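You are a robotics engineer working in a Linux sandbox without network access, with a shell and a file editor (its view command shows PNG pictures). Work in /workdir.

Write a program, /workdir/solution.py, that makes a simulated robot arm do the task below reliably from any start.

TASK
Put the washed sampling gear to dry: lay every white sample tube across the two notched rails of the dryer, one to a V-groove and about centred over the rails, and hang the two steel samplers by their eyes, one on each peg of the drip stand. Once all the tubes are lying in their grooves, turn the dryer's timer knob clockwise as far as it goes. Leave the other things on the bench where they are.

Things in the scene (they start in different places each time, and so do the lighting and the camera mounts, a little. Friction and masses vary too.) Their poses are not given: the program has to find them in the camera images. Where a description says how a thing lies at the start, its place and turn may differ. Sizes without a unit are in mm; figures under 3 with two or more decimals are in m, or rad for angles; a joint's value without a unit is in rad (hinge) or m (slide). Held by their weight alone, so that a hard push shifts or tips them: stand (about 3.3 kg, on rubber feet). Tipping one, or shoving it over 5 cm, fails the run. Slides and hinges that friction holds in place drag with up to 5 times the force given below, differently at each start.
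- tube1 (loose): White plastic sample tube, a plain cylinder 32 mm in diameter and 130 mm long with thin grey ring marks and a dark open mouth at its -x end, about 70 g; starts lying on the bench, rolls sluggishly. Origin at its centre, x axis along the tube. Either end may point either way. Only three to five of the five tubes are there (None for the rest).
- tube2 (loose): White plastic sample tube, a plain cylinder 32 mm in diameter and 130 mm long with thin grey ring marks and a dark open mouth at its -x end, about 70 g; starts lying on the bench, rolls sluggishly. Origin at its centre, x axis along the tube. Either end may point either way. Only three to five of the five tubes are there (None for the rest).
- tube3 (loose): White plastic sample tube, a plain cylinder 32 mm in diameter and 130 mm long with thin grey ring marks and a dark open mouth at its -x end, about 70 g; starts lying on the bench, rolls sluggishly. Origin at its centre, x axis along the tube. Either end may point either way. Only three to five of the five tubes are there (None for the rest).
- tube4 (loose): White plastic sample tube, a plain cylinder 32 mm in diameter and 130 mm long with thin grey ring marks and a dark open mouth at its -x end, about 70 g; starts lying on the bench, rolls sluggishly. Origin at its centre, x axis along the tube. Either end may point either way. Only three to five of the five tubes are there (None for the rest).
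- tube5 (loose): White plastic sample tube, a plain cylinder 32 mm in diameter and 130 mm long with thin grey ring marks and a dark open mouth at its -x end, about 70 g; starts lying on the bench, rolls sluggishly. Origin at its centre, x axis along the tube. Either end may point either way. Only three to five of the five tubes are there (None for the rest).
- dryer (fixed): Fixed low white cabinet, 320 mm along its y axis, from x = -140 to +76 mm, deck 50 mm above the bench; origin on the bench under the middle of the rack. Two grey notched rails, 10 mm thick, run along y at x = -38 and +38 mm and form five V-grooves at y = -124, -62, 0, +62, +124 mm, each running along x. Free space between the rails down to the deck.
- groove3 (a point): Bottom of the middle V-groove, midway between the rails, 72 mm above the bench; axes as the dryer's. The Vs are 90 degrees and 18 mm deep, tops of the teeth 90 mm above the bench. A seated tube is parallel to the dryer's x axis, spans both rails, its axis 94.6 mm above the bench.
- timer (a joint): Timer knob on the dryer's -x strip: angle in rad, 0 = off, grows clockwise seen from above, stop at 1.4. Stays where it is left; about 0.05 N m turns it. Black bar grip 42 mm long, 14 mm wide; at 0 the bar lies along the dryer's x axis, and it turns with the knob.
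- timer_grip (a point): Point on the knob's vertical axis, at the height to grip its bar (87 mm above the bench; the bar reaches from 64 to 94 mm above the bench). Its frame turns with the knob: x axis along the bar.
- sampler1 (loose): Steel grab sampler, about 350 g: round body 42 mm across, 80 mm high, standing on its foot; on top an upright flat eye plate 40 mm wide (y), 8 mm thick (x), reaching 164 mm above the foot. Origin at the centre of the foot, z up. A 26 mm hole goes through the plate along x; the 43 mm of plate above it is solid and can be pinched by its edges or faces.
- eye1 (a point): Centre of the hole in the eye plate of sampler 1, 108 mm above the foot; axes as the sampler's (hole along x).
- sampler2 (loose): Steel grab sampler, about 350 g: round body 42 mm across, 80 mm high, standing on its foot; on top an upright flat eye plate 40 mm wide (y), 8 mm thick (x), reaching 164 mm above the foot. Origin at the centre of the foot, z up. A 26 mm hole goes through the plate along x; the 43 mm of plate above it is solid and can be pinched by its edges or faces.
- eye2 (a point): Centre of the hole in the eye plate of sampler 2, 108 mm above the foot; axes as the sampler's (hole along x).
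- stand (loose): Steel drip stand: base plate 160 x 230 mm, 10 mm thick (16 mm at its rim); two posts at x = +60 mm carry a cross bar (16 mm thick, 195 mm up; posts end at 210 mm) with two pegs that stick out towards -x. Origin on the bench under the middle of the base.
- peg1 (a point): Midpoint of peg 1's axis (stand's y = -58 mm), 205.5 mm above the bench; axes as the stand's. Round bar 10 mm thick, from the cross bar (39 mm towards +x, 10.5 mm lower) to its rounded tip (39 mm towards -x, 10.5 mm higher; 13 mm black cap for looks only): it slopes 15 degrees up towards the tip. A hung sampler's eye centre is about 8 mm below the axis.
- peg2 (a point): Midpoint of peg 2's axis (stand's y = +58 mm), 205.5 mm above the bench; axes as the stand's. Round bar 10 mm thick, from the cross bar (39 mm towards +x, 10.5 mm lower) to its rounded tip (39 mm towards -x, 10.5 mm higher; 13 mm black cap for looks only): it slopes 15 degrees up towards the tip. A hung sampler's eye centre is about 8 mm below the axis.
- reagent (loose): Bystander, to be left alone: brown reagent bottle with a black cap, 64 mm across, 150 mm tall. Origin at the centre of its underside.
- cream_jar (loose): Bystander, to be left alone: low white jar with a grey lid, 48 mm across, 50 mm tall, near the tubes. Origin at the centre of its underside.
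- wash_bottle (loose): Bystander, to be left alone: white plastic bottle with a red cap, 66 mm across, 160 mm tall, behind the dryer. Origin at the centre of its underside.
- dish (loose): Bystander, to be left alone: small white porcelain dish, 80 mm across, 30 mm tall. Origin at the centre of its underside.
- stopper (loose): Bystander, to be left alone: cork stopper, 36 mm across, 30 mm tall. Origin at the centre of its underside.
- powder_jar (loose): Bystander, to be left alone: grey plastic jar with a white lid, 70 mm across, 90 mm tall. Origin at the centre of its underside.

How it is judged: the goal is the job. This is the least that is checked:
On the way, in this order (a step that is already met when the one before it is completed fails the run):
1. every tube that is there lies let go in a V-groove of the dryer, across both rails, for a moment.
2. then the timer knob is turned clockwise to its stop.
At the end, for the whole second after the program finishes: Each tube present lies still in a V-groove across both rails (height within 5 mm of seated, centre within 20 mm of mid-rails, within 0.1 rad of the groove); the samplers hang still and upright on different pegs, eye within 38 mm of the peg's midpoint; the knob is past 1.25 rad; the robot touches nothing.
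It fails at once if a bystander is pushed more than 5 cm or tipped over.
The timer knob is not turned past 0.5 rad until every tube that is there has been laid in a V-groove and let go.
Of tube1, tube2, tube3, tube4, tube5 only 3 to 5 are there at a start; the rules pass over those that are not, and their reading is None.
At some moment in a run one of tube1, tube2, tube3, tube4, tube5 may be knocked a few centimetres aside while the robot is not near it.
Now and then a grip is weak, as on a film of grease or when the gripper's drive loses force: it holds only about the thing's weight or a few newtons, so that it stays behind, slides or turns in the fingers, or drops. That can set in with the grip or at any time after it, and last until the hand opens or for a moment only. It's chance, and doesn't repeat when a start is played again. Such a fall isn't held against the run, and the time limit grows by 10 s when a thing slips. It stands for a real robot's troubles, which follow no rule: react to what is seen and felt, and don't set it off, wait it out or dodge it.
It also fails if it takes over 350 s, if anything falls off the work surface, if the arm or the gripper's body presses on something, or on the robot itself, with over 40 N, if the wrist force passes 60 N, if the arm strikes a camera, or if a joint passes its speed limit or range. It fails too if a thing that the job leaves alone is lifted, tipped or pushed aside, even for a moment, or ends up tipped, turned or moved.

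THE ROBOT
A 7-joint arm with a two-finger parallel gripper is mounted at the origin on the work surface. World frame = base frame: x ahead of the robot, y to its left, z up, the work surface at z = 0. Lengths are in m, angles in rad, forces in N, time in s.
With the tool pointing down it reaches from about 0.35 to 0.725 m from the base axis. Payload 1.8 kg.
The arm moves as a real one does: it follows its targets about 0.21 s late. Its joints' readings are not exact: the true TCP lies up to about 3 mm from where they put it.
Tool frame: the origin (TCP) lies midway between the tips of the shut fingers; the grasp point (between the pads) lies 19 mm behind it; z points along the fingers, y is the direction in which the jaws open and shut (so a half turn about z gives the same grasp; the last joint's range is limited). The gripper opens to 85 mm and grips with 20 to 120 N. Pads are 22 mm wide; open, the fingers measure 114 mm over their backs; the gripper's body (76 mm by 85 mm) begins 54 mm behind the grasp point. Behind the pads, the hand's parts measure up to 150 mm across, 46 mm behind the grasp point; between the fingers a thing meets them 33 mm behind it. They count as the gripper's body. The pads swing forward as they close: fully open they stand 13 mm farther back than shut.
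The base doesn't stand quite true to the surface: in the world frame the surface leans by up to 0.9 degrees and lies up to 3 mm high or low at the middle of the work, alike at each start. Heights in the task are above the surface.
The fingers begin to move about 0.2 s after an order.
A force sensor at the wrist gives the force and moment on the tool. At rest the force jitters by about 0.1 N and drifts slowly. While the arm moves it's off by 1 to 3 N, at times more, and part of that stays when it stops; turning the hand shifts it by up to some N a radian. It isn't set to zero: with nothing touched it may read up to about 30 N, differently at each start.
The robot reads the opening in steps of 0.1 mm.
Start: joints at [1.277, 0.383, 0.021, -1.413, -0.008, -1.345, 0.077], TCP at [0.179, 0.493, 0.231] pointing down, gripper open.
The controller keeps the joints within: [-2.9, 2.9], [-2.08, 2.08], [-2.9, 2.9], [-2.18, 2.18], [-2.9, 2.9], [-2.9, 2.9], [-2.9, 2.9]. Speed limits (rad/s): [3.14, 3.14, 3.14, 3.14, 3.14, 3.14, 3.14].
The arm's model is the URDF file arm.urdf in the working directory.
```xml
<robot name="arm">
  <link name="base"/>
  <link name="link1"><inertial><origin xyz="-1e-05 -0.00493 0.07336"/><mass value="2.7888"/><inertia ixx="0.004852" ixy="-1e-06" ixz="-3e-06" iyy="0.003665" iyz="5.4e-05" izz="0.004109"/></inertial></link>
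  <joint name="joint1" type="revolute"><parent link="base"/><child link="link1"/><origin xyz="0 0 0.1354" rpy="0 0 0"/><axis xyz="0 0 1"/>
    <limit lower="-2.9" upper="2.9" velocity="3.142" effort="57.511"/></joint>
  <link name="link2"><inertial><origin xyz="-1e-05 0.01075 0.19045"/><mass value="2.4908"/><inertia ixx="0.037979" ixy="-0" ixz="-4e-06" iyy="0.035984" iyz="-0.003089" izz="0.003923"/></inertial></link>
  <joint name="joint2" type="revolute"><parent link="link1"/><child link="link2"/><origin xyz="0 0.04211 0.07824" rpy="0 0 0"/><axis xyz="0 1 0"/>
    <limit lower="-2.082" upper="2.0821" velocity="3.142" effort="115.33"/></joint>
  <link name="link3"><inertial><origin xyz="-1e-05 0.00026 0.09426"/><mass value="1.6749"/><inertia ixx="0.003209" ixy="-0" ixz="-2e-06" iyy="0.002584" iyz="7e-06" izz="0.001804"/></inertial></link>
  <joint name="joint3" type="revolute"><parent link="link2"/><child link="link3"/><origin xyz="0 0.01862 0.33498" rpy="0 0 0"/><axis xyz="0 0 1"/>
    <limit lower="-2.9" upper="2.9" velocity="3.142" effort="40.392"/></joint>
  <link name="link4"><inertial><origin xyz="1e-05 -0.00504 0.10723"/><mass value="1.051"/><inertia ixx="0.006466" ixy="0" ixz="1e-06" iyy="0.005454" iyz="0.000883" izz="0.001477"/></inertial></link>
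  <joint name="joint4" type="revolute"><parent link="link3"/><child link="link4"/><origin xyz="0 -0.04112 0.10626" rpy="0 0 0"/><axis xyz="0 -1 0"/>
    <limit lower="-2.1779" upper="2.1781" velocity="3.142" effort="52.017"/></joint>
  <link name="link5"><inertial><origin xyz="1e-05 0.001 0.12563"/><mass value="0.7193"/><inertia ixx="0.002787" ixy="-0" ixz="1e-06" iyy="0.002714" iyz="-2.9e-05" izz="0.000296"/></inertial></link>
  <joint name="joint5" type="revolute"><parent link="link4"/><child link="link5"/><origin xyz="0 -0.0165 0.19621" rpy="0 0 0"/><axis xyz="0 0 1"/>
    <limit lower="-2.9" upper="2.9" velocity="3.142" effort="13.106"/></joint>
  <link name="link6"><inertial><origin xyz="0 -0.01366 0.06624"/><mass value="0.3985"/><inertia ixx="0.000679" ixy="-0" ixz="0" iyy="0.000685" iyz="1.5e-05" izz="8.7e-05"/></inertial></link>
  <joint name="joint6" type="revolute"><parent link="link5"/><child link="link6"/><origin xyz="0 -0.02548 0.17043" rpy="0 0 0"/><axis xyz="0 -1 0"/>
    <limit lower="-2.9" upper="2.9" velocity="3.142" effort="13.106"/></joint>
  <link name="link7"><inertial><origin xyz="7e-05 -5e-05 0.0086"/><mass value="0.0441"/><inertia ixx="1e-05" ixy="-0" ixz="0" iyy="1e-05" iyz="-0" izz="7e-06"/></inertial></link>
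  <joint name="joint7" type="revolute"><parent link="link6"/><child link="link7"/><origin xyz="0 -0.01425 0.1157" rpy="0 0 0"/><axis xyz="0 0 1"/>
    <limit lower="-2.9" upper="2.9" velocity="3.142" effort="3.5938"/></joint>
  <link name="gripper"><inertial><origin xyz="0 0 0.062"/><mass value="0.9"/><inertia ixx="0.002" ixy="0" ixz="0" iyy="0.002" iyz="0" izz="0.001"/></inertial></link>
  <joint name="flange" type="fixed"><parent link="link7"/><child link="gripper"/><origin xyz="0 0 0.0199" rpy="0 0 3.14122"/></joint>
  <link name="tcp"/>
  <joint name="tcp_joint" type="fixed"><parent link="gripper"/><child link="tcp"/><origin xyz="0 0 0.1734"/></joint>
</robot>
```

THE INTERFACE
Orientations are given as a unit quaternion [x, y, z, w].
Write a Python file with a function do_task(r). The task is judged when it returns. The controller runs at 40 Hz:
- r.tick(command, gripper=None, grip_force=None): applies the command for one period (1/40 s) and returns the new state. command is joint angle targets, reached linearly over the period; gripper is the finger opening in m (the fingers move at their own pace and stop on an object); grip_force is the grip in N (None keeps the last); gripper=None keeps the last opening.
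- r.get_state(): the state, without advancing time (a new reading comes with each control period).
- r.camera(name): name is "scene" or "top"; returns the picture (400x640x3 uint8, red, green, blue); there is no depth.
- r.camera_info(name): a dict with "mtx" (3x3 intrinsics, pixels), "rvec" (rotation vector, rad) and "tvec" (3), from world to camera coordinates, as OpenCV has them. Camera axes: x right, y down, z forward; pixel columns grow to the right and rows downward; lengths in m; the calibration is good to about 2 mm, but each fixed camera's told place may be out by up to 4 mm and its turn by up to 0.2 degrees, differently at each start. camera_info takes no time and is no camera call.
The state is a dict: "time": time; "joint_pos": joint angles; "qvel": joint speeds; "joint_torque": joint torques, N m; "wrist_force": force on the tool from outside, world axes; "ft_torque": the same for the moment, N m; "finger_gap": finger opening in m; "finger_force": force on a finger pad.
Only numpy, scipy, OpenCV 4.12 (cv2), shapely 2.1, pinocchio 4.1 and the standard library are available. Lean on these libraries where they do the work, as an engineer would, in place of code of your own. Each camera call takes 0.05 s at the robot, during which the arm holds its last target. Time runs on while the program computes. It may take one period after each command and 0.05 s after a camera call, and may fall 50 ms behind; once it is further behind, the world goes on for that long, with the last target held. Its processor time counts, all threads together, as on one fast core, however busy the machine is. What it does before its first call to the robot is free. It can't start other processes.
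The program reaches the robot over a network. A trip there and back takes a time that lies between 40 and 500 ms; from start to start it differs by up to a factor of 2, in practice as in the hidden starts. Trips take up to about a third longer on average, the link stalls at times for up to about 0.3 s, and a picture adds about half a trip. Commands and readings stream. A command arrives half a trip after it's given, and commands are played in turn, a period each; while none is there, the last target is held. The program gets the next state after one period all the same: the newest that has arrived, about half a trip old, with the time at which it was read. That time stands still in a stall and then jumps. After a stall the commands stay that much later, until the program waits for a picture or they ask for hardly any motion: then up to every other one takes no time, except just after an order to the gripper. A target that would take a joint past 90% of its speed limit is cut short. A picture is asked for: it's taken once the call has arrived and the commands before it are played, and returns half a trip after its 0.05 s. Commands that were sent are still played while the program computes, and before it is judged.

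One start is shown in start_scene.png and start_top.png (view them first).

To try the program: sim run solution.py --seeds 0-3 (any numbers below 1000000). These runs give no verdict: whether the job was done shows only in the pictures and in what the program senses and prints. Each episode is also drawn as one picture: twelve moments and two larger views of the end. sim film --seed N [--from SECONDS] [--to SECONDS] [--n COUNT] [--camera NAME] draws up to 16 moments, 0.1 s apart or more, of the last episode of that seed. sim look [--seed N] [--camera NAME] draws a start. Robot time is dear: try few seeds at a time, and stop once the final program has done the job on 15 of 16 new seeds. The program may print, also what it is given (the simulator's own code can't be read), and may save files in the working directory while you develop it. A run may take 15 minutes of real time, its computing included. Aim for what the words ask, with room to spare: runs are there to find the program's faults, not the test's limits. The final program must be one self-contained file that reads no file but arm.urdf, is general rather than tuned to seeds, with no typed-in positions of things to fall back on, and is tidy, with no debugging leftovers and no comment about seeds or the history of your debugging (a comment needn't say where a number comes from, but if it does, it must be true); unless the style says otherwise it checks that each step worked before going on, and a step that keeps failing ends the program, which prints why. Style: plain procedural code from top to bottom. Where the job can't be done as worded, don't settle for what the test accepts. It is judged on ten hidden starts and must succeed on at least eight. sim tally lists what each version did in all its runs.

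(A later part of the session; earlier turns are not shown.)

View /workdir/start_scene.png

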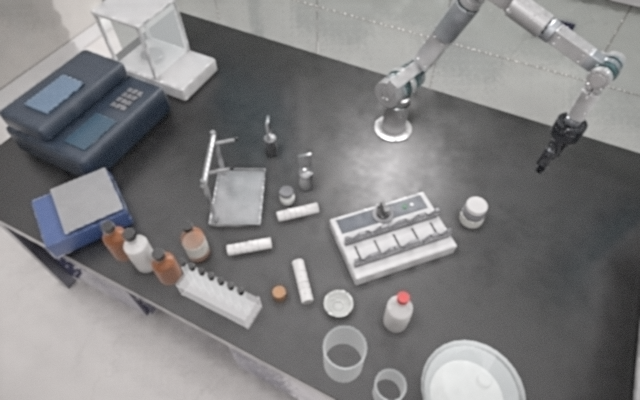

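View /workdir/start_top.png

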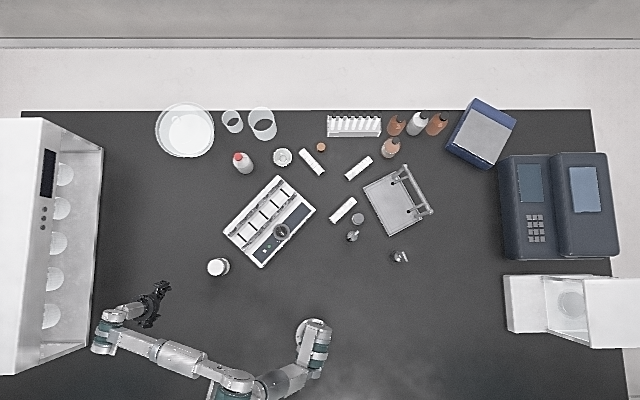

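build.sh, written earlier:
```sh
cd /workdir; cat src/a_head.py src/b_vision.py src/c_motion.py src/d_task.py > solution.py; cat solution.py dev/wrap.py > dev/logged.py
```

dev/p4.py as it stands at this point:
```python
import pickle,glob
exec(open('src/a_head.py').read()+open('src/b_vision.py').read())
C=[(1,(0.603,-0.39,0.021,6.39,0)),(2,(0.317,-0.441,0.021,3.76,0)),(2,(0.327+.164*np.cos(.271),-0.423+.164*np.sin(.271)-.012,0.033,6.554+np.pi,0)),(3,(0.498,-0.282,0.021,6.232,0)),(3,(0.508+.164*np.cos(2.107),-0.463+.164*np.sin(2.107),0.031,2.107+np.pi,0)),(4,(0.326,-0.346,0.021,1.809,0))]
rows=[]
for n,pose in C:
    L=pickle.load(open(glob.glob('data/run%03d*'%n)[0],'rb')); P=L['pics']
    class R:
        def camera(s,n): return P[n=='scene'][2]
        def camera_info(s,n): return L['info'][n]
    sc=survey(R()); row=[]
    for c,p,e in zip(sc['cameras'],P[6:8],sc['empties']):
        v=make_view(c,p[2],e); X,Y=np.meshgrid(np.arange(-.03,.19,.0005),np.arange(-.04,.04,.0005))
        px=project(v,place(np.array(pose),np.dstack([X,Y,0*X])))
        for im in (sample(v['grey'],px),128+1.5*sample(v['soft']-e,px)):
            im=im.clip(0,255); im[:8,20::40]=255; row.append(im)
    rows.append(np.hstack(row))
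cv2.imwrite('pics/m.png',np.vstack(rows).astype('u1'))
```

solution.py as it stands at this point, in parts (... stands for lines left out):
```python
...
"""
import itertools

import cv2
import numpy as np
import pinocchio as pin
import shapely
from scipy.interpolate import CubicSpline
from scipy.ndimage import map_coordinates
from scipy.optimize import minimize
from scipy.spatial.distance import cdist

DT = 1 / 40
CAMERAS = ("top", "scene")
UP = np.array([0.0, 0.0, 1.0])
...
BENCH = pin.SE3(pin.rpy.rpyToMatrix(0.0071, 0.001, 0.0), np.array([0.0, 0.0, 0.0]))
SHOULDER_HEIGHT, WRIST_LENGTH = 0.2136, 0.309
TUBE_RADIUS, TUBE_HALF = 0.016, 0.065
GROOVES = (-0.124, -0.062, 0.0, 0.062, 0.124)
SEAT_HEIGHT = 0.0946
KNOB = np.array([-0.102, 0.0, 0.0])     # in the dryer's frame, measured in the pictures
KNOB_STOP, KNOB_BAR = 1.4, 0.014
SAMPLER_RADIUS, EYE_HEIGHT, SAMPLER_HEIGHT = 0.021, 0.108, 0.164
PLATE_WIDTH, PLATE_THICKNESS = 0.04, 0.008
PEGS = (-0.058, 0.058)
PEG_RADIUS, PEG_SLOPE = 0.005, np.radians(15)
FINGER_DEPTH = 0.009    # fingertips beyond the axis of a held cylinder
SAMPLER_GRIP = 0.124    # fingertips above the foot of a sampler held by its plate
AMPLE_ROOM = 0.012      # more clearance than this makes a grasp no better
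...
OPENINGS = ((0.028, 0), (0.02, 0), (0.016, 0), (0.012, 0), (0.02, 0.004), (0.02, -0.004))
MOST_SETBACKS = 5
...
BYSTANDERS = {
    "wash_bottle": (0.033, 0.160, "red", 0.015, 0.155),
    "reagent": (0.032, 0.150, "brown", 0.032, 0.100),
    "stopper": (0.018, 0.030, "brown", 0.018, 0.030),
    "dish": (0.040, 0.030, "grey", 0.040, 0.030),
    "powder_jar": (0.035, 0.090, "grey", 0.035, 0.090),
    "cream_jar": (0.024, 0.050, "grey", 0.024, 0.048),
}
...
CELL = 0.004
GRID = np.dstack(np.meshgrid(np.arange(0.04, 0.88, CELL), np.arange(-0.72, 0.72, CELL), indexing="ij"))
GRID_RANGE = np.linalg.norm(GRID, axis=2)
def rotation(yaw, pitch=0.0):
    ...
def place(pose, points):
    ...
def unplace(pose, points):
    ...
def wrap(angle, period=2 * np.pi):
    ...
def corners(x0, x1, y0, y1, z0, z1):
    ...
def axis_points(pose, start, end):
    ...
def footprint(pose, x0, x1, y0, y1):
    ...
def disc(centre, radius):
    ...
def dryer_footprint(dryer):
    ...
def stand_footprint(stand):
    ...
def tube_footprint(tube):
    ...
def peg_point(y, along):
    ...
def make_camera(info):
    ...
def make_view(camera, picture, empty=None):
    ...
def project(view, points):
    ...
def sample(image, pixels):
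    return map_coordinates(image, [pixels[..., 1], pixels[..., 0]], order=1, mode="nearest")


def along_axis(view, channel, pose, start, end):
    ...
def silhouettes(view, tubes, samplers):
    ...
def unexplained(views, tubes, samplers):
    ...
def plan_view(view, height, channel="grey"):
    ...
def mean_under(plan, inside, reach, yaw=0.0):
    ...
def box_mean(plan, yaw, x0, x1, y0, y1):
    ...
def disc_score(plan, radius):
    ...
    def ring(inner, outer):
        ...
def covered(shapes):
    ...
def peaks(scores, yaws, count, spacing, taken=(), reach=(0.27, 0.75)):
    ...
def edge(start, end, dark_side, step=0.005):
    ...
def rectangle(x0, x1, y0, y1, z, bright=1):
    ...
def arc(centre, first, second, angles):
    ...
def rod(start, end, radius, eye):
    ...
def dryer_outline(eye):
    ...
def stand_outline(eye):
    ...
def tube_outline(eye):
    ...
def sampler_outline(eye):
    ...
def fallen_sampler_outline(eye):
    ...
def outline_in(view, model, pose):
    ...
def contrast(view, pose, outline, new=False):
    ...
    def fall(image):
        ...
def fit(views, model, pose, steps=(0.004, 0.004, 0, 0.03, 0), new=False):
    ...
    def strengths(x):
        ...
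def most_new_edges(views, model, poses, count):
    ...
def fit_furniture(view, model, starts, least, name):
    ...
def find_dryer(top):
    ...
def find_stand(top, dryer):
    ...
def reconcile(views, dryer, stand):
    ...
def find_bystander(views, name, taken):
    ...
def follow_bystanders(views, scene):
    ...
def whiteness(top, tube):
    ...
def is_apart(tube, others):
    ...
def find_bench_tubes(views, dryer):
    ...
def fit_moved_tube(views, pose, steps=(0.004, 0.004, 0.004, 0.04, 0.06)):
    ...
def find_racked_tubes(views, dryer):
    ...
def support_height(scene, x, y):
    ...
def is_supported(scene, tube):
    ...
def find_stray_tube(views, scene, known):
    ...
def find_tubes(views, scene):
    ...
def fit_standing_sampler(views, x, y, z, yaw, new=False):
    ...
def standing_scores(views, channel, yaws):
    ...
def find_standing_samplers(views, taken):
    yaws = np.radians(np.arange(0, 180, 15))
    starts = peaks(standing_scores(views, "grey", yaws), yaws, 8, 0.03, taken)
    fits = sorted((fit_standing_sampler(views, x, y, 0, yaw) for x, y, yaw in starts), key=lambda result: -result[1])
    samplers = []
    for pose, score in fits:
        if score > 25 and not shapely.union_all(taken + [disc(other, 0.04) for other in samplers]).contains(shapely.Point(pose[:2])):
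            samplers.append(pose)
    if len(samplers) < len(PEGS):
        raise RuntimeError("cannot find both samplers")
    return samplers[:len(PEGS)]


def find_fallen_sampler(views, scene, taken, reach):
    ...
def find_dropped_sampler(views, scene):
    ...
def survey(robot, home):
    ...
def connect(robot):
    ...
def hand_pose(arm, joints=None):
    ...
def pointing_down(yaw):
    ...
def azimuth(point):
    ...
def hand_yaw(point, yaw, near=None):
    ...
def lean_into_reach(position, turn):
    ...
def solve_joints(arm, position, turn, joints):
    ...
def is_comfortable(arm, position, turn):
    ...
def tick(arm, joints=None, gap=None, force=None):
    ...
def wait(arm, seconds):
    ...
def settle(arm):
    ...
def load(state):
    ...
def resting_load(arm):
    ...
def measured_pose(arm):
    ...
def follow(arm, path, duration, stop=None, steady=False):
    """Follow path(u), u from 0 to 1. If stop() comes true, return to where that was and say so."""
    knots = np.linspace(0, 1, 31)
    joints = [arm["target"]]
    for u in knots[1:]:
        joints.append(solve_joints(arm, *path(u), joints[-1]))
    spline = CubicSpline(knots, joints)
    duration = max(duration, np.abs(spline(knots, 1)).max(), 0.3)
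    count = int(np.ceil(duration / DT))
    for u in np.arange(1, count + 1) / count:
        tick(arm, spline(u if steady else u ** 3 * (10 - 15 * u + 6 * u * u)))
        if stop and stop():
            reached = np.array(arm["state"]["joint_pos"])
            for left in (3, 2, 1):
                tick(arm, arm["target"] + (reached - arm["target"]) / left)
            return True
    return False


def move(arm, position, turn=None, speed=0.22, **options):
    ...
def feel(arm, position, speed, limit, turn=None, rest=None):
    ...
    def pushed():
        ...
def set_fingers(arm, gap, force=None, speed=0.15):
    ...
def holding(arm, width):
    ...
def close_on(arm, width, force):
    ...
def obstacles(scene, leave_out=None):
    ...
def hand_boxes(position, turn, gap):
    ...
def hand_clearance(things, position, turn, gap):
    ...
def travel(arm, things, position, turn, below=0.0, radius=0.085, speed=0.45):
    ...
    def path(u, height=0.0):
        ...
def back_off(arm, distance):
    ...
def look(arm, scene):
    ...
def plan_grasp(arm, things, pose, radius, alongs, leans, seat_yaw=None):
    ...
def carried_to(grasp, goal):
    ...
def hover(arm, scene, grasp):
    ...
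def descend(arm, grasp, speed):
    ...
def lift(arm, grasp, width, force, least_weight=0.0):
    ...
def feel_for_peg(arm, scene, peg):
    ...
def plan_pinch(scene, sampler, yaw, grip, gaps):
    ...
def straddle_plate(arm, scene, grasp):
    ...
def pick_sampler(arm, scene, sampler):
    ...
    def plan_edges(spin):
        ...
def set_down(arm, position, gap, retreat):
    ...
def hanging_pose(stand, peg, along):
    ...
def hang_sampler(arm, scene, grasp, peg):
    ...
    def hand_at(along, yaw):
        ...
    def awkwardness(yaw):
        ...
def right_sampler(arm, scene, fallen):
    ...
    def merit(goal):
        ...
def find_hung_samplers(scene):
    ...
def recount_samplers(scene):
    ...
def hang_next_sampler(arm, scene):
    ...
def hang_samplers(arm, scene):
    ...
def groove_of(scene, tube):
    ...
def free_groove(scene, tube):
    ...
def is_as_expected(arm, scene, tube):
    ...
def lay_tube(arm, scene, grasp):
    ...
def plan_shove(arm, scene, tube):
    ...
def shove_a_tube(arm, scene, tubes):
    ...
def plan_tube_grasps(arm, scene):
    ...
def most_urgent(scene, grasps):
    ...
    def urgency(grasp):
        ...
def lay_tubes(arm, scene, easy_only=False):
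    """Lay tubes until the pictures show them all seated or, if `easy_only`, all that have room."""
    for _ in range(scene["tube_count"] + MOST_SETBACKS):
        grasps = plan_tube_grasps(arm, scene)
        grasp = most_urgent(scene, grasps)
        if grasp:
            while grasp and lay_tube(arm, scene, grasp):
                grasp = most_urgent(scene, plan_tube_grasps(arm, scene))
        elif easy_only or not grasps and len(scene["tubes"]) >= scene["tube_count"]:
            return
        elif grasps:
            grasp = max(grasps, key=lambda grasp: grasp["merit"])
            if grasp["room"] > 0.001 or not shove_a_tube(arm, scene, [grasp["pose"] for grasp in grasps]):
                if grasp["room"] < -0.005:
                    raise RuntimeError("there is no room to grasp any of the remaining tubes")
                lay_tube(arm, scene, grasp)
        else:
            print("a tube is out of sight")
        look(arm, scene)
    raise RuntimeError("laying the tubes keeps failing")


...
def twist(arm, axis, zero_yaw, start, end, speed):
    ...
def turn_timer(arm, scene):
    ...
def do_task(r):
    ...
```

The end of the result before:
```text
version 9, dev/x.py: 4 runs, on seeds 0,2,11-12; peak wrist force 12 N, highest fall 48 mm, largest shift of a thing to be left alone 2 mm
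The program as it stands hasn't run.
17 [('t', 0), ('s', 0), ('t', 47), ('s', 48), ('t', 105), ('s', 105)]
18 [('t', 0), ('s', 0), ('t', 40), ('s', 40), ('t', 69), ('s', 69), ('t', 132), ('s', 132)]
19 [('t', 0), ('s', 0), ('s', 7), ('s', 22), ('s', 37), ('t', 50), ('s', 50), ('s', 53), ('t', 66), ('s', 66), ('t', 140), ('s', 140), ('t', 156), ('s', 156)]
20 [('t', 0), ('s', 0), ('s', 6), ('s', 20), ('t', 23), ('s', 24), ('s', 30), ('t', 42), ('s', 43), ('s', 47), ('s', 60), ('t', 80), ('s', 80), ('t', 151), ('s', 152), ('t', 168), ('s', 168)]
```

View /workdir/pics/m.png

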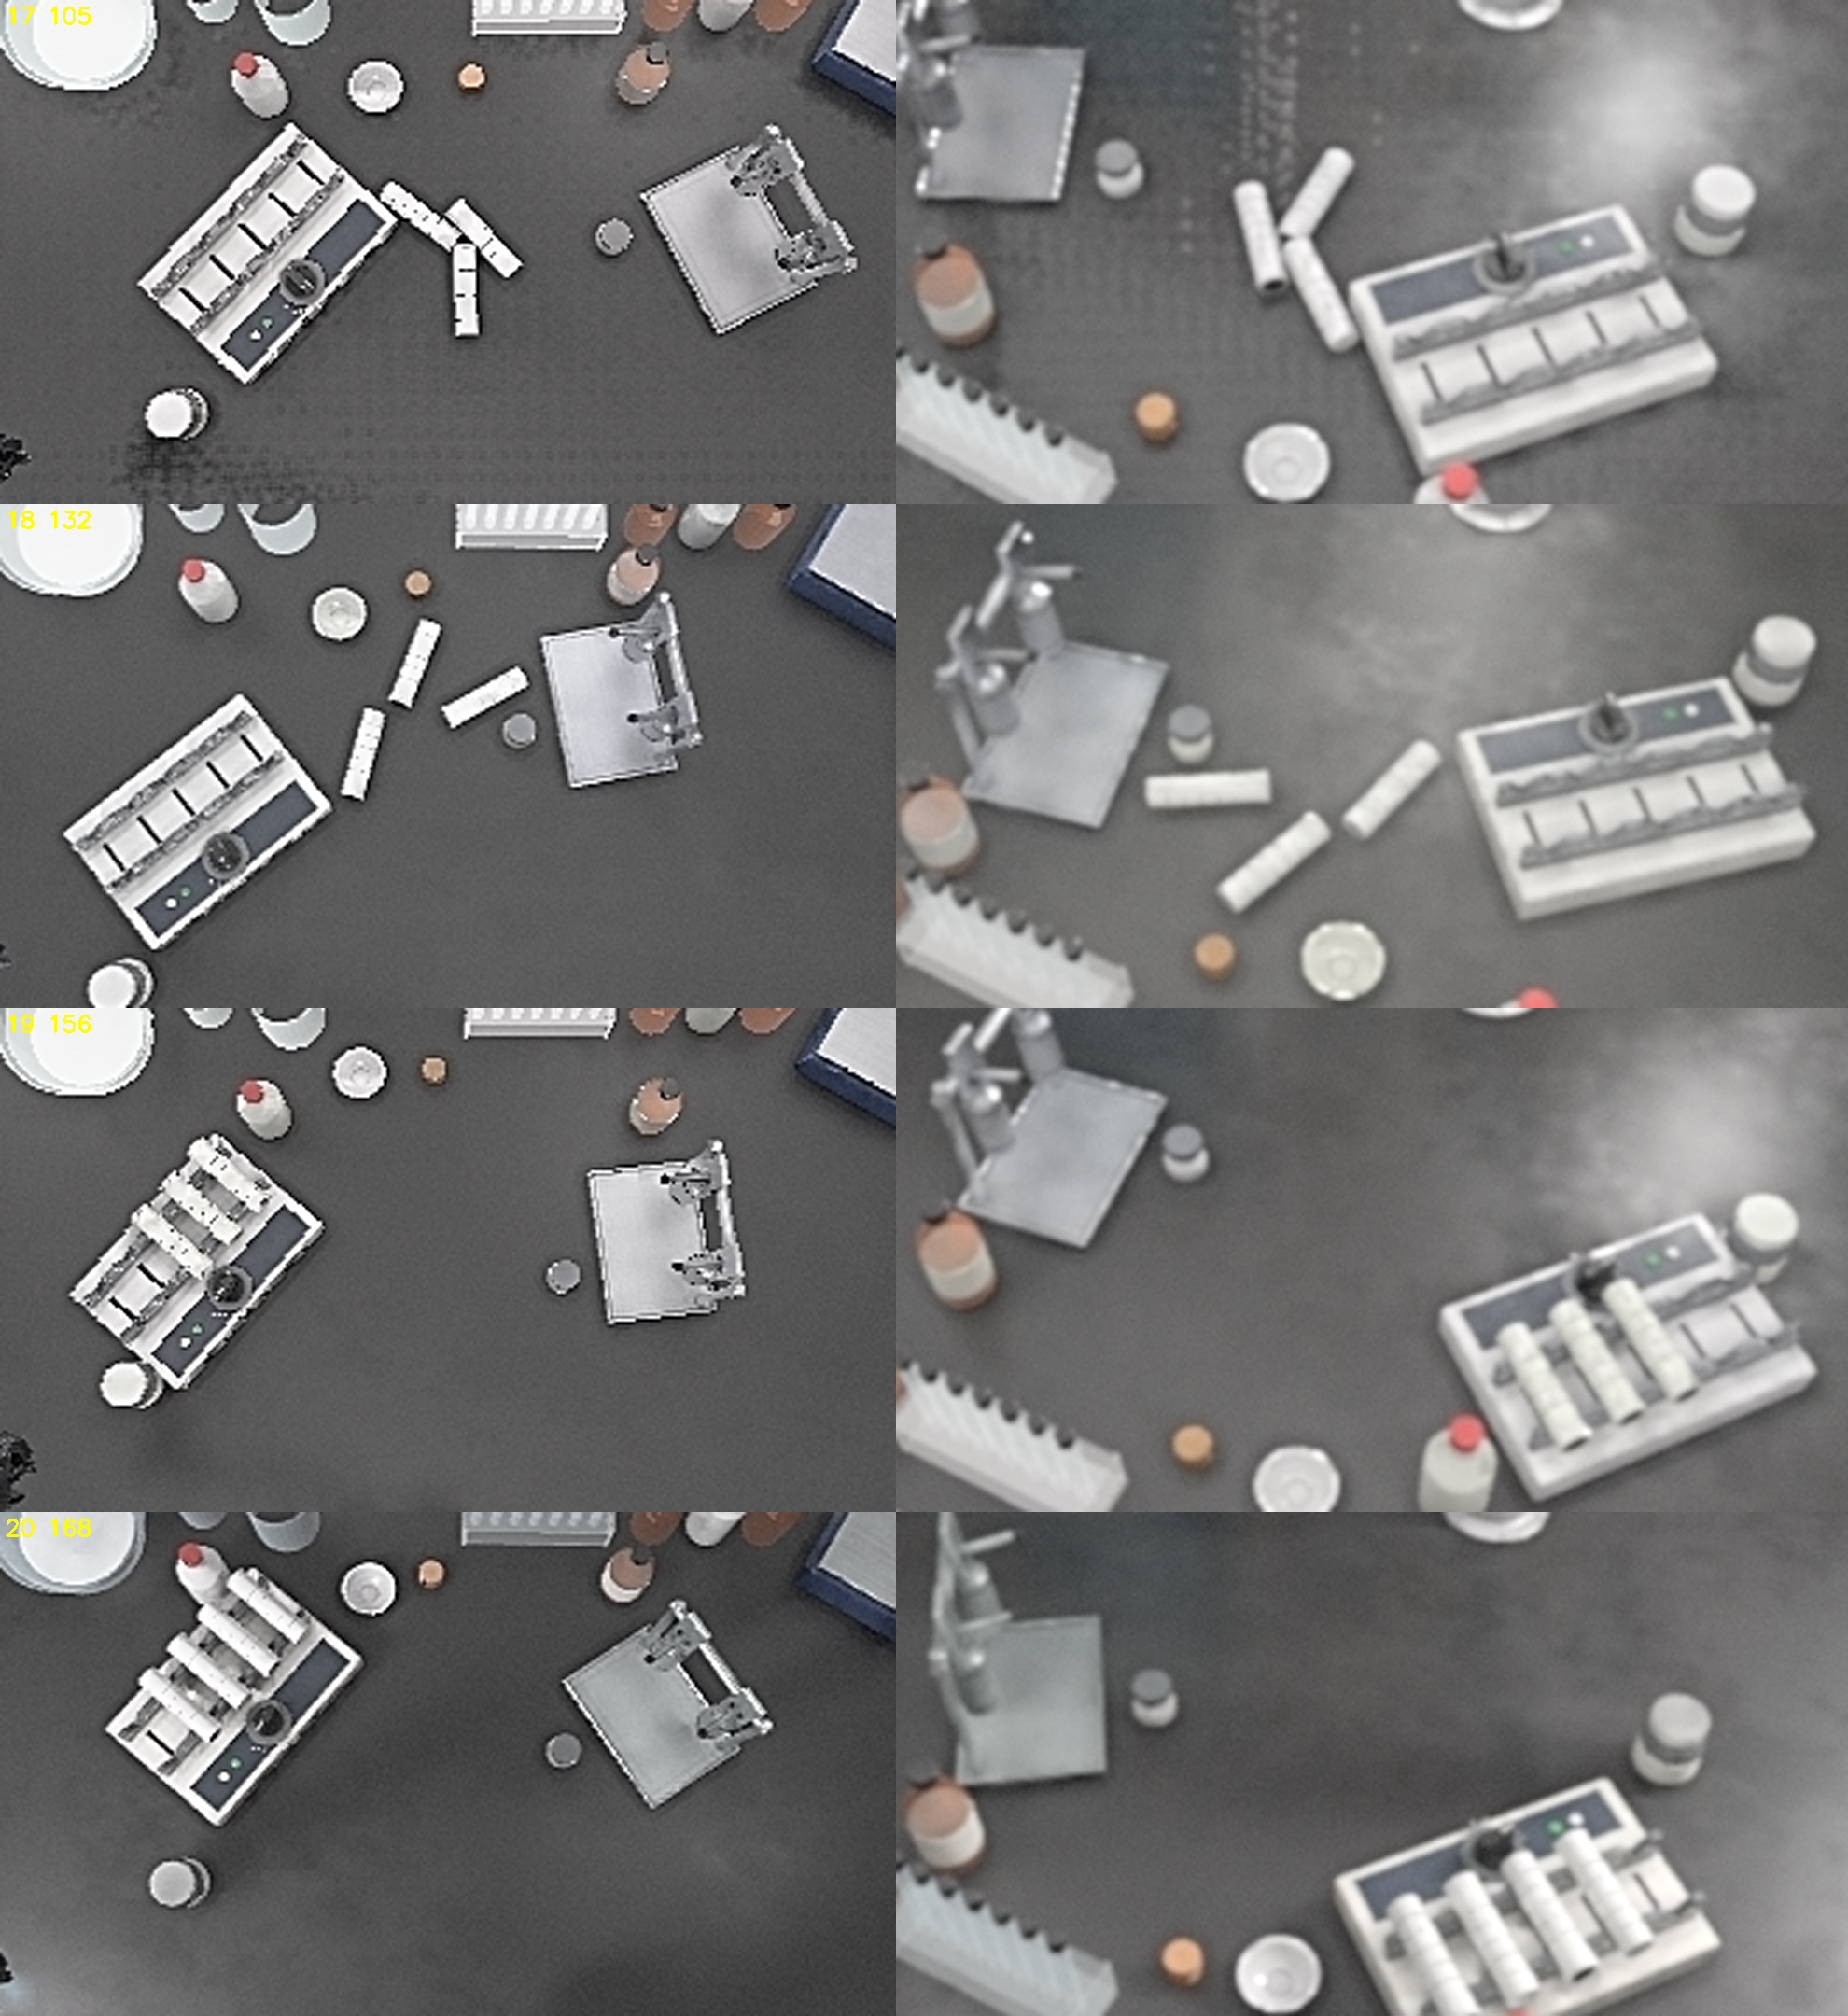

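```bash
cd /workdir; python3 - <<'E'
def sub(path, old, new):
    s=open(path).read(); assert old in s,old; open(path,'w').write(s.replace(old,new))
sub('src/b_vision.py','''        if score > 25 and not shapely.union_all(taken + [disc(other, 0.04) for other in samplers]).contains(shapely.Point(pose[:2])):
''','''        occupied = shapely.union_all(taken + [disc(other, 0.04) for other in samplers])
        if score > 25 and not occupied.contains(shapely.Point(pose[:2])):
''')
sub('src/d_task.py','elif easy_only or not grasps and len(scene["tubes"]) >= scene["tube_count"]:','elif easy_only or (not grasps and len(scene["tubes"]) >= scene["tube_count"]):')
E
sh dev/build.sh; python3 - <<'E'
import ast,re
s=open('solution.py').read(); t=ast.parse(s)
names=[n.name for n in t.body if isinstance(n,ast.FunctionDef)]+[x.id for n in t.body if isinstance(n,ast.Assign) for x in ast.walk(n.targets[0]) if isinstance(x,ast.Name)]+['itertools','CubicSpline','map_coordinates','minimize','cdist']
print([n for n in names if len(re.findall(r'\b'+n+r'\b',s))<2])
for f in t.body:
    if isinstance(f,ast.FunctionDef):
        st={x.id for x in ast.walk(f) if isinstance(x,ast.Name) and isinstance(x.ctx,ast.Store)}|{a.arg for a in f.args.args}; ld={x.id for x in ast.walk(f) if isinstance(x,ast.Name) and isinstance(x.ctx,ast.Load)}
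        if st-ld-{'_'}: print(f.name,st-ld)
print(max(map(len,s.split('\n'))), len(s.split('\n')), s.count('\n\n\n\n'))
E
grep -n -i "seed\|debug" solution.py; sed -n 568,590p solution.py; tail -22 solution.py
```

```text
['do_task']
standing_scores {'score'}
130 1361 0
            taken.append(bystanders[name].buffer(0.025))
    # From above, the stand's bar hides the strip behind it, and the cream jar looks much like a sampler.
    taken.append(footprint(stand, 0.08, 0.16, -0.13, 0.13))
    samplers = find_standing_samplers(views, taken + [disc(home, 0.3)])
    bystanders["cream_jar"] = find_bystander(views, "cream_jar", taken + [disc(pose, 0.04) for pose in samplers])
    empties = [cv2.inpaint(view["soft"].round().astype(np.uint8), silhouettes(view, tubes, samplers), 3, cv2.INPAINT_TELEA)
               .astype(np.float32) for view in views]
    return {"views": [{**view, "empty": empty} for view, empty in zip(views, empties)], "dryer": dryer, "stand": stand,
            "bystanders": bystanders, "tubes": tubes, "tube_count": len(tubes), "standing": samplers, "hung": {},
            "laid_since_look": False, "stand_seen": stand.copy(), "stand_felt": False, "arm_cover": disc(home, 0.3)}


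# ---------------------------------------------------------------- the arm
# The hand's pose is a position and a rotation matrix. `arm` holds the robot, its model, the last
# joint targets and the newest state.

def connect(robot):
    model = pin.buildModelFromUrdf("arm.urdf")
    state = robot.get_state()
    arm = {"robot": robot, "model": model, "data": model.createData(), "tcp": model.getFrameId("tcp"),
           "target": np.array(state["joint_pos"], float), "state": state}
    arm["home"], arm["home_joints"] = hand_pose(arm)[0], arm["target"]
    return arm
            gap = 0.056
        print("the timer knob did not reach its stop")
    raise RuntimeError("turning the timer keeps failing")


# ---------------------------------------------------------------- the job

def do_task(r):
    try:
        arm = connect(r)
        scene = survey(r, arm["home"])
        lay_tubes(arm, scene, easy_only=True)
        hang_samplers(arm, scene)
        lay_tubes(arm, scene)
        turn_timer(arm, scene)
        look(arm, scene)
        lay_tubes(arm, scene)
        if len(find_hung_samplers(scene)) < len(PEGS):
            raise RuntimeError("a sampler no longer hangs on its peg")
        print("done: the samplers hang, the tubes lie in their grooves and the timer is at its stop")
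    except RuntimeError as reason:
        print("stopped:", reason)
```

```bash
cd /workdir; sim run solution.py --seeds 100-103; sim tally | tail -1
```

```text
seed 100: ran (178.03 s, 6.49 s of it while the program computed)
  peaks (forces smoothed over 0.04 s; joint_speed as a share of its limit): {'wrist_N': 7.12, 'joint_speed': 0.59}
  printed:
    a tube is not where it should be
    the grip is weak
    done: the samplers hang, the tubes lie in their grooves and the timer is at its stop
seed 101: ran (155.69 s, 5.76 s of it while the program computed)
  peaks (forces smoothed over 0.04 s; joint_speed as a share of its limit): {'wrist_N': 6.78, 'joint_speed': 0.59}
  printed:
    a tube is not where it should be
    done: the samplers hang, the tubes lie in their grooves and the timer is at its stop
seed 102: ran (176.97 s, 6.33 s of it while the program computed)
  peaks (forces smoothed over 0.04 s; joint_speed as a share of its limit): {'wrist_N': 16.3, 'joint_speed': 0.61}
  printed:
    a tube is not where it should be
    the grip is weak
    done: the samplers hang, the tubes lie in their grooves and the timer is at its stop
seed 103: ran (155.26 s, 6.54 s of it while the program computed)
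  peaks (forces smoothed over 0.04 s; joint_speed as a share of its limit): {'wrist_N': 7.64, 'joint_speed': 0.59}
  printed:
    done: the samplers hang, the tubes lie in their grooves and the timer is at its stop
seed 100 drawn, picture: /workdir/pics/film_40_100.png
seed 101 drawn, picture: /workdir/pics/film_40_101.png
seed 102 drawn, picture: /workdir/pics/film_40_102.png
seed 103 drawn, picture: /workdir/pics/film_40_103.png
4 run
version 10, solution.py as it stands: 4 runs, on seeds 100-103; peak wrist force 16 N, highest fall 1 mm, largest shift of a thing to be left alone 4 mm
```

View /workdir/pics/film_40_102.png

```bash
cd /workdir; cat > dev/ends.py <<'E'
import cv2,numpy as np,sys,glob
rows=[]
for s in sys.argv[1:]:
    im=cv2.imread(sorted(glob.glob('pics/film_*_%s.png'%s))[-1]); z=lambda x,f:cv2.resize(x,None,fx=f,fy=f,interpolation=cv2.INTER_CUBIC)
    row=np.hstack([z(im[70:200,20:270],3.2)[:400],z(im[790:990,150:460],2),z(im[780:1080,720:1130],4/3)]); cv2.putText(row,s,(5,25),0,.8,(0,255,255),2); rows.append(row)
cv2.imwrite('pics/e.png',np.vstack(rows))
E
python3 dev/ends.py 100 101 102 103
```

View /workdir/pics/e.png

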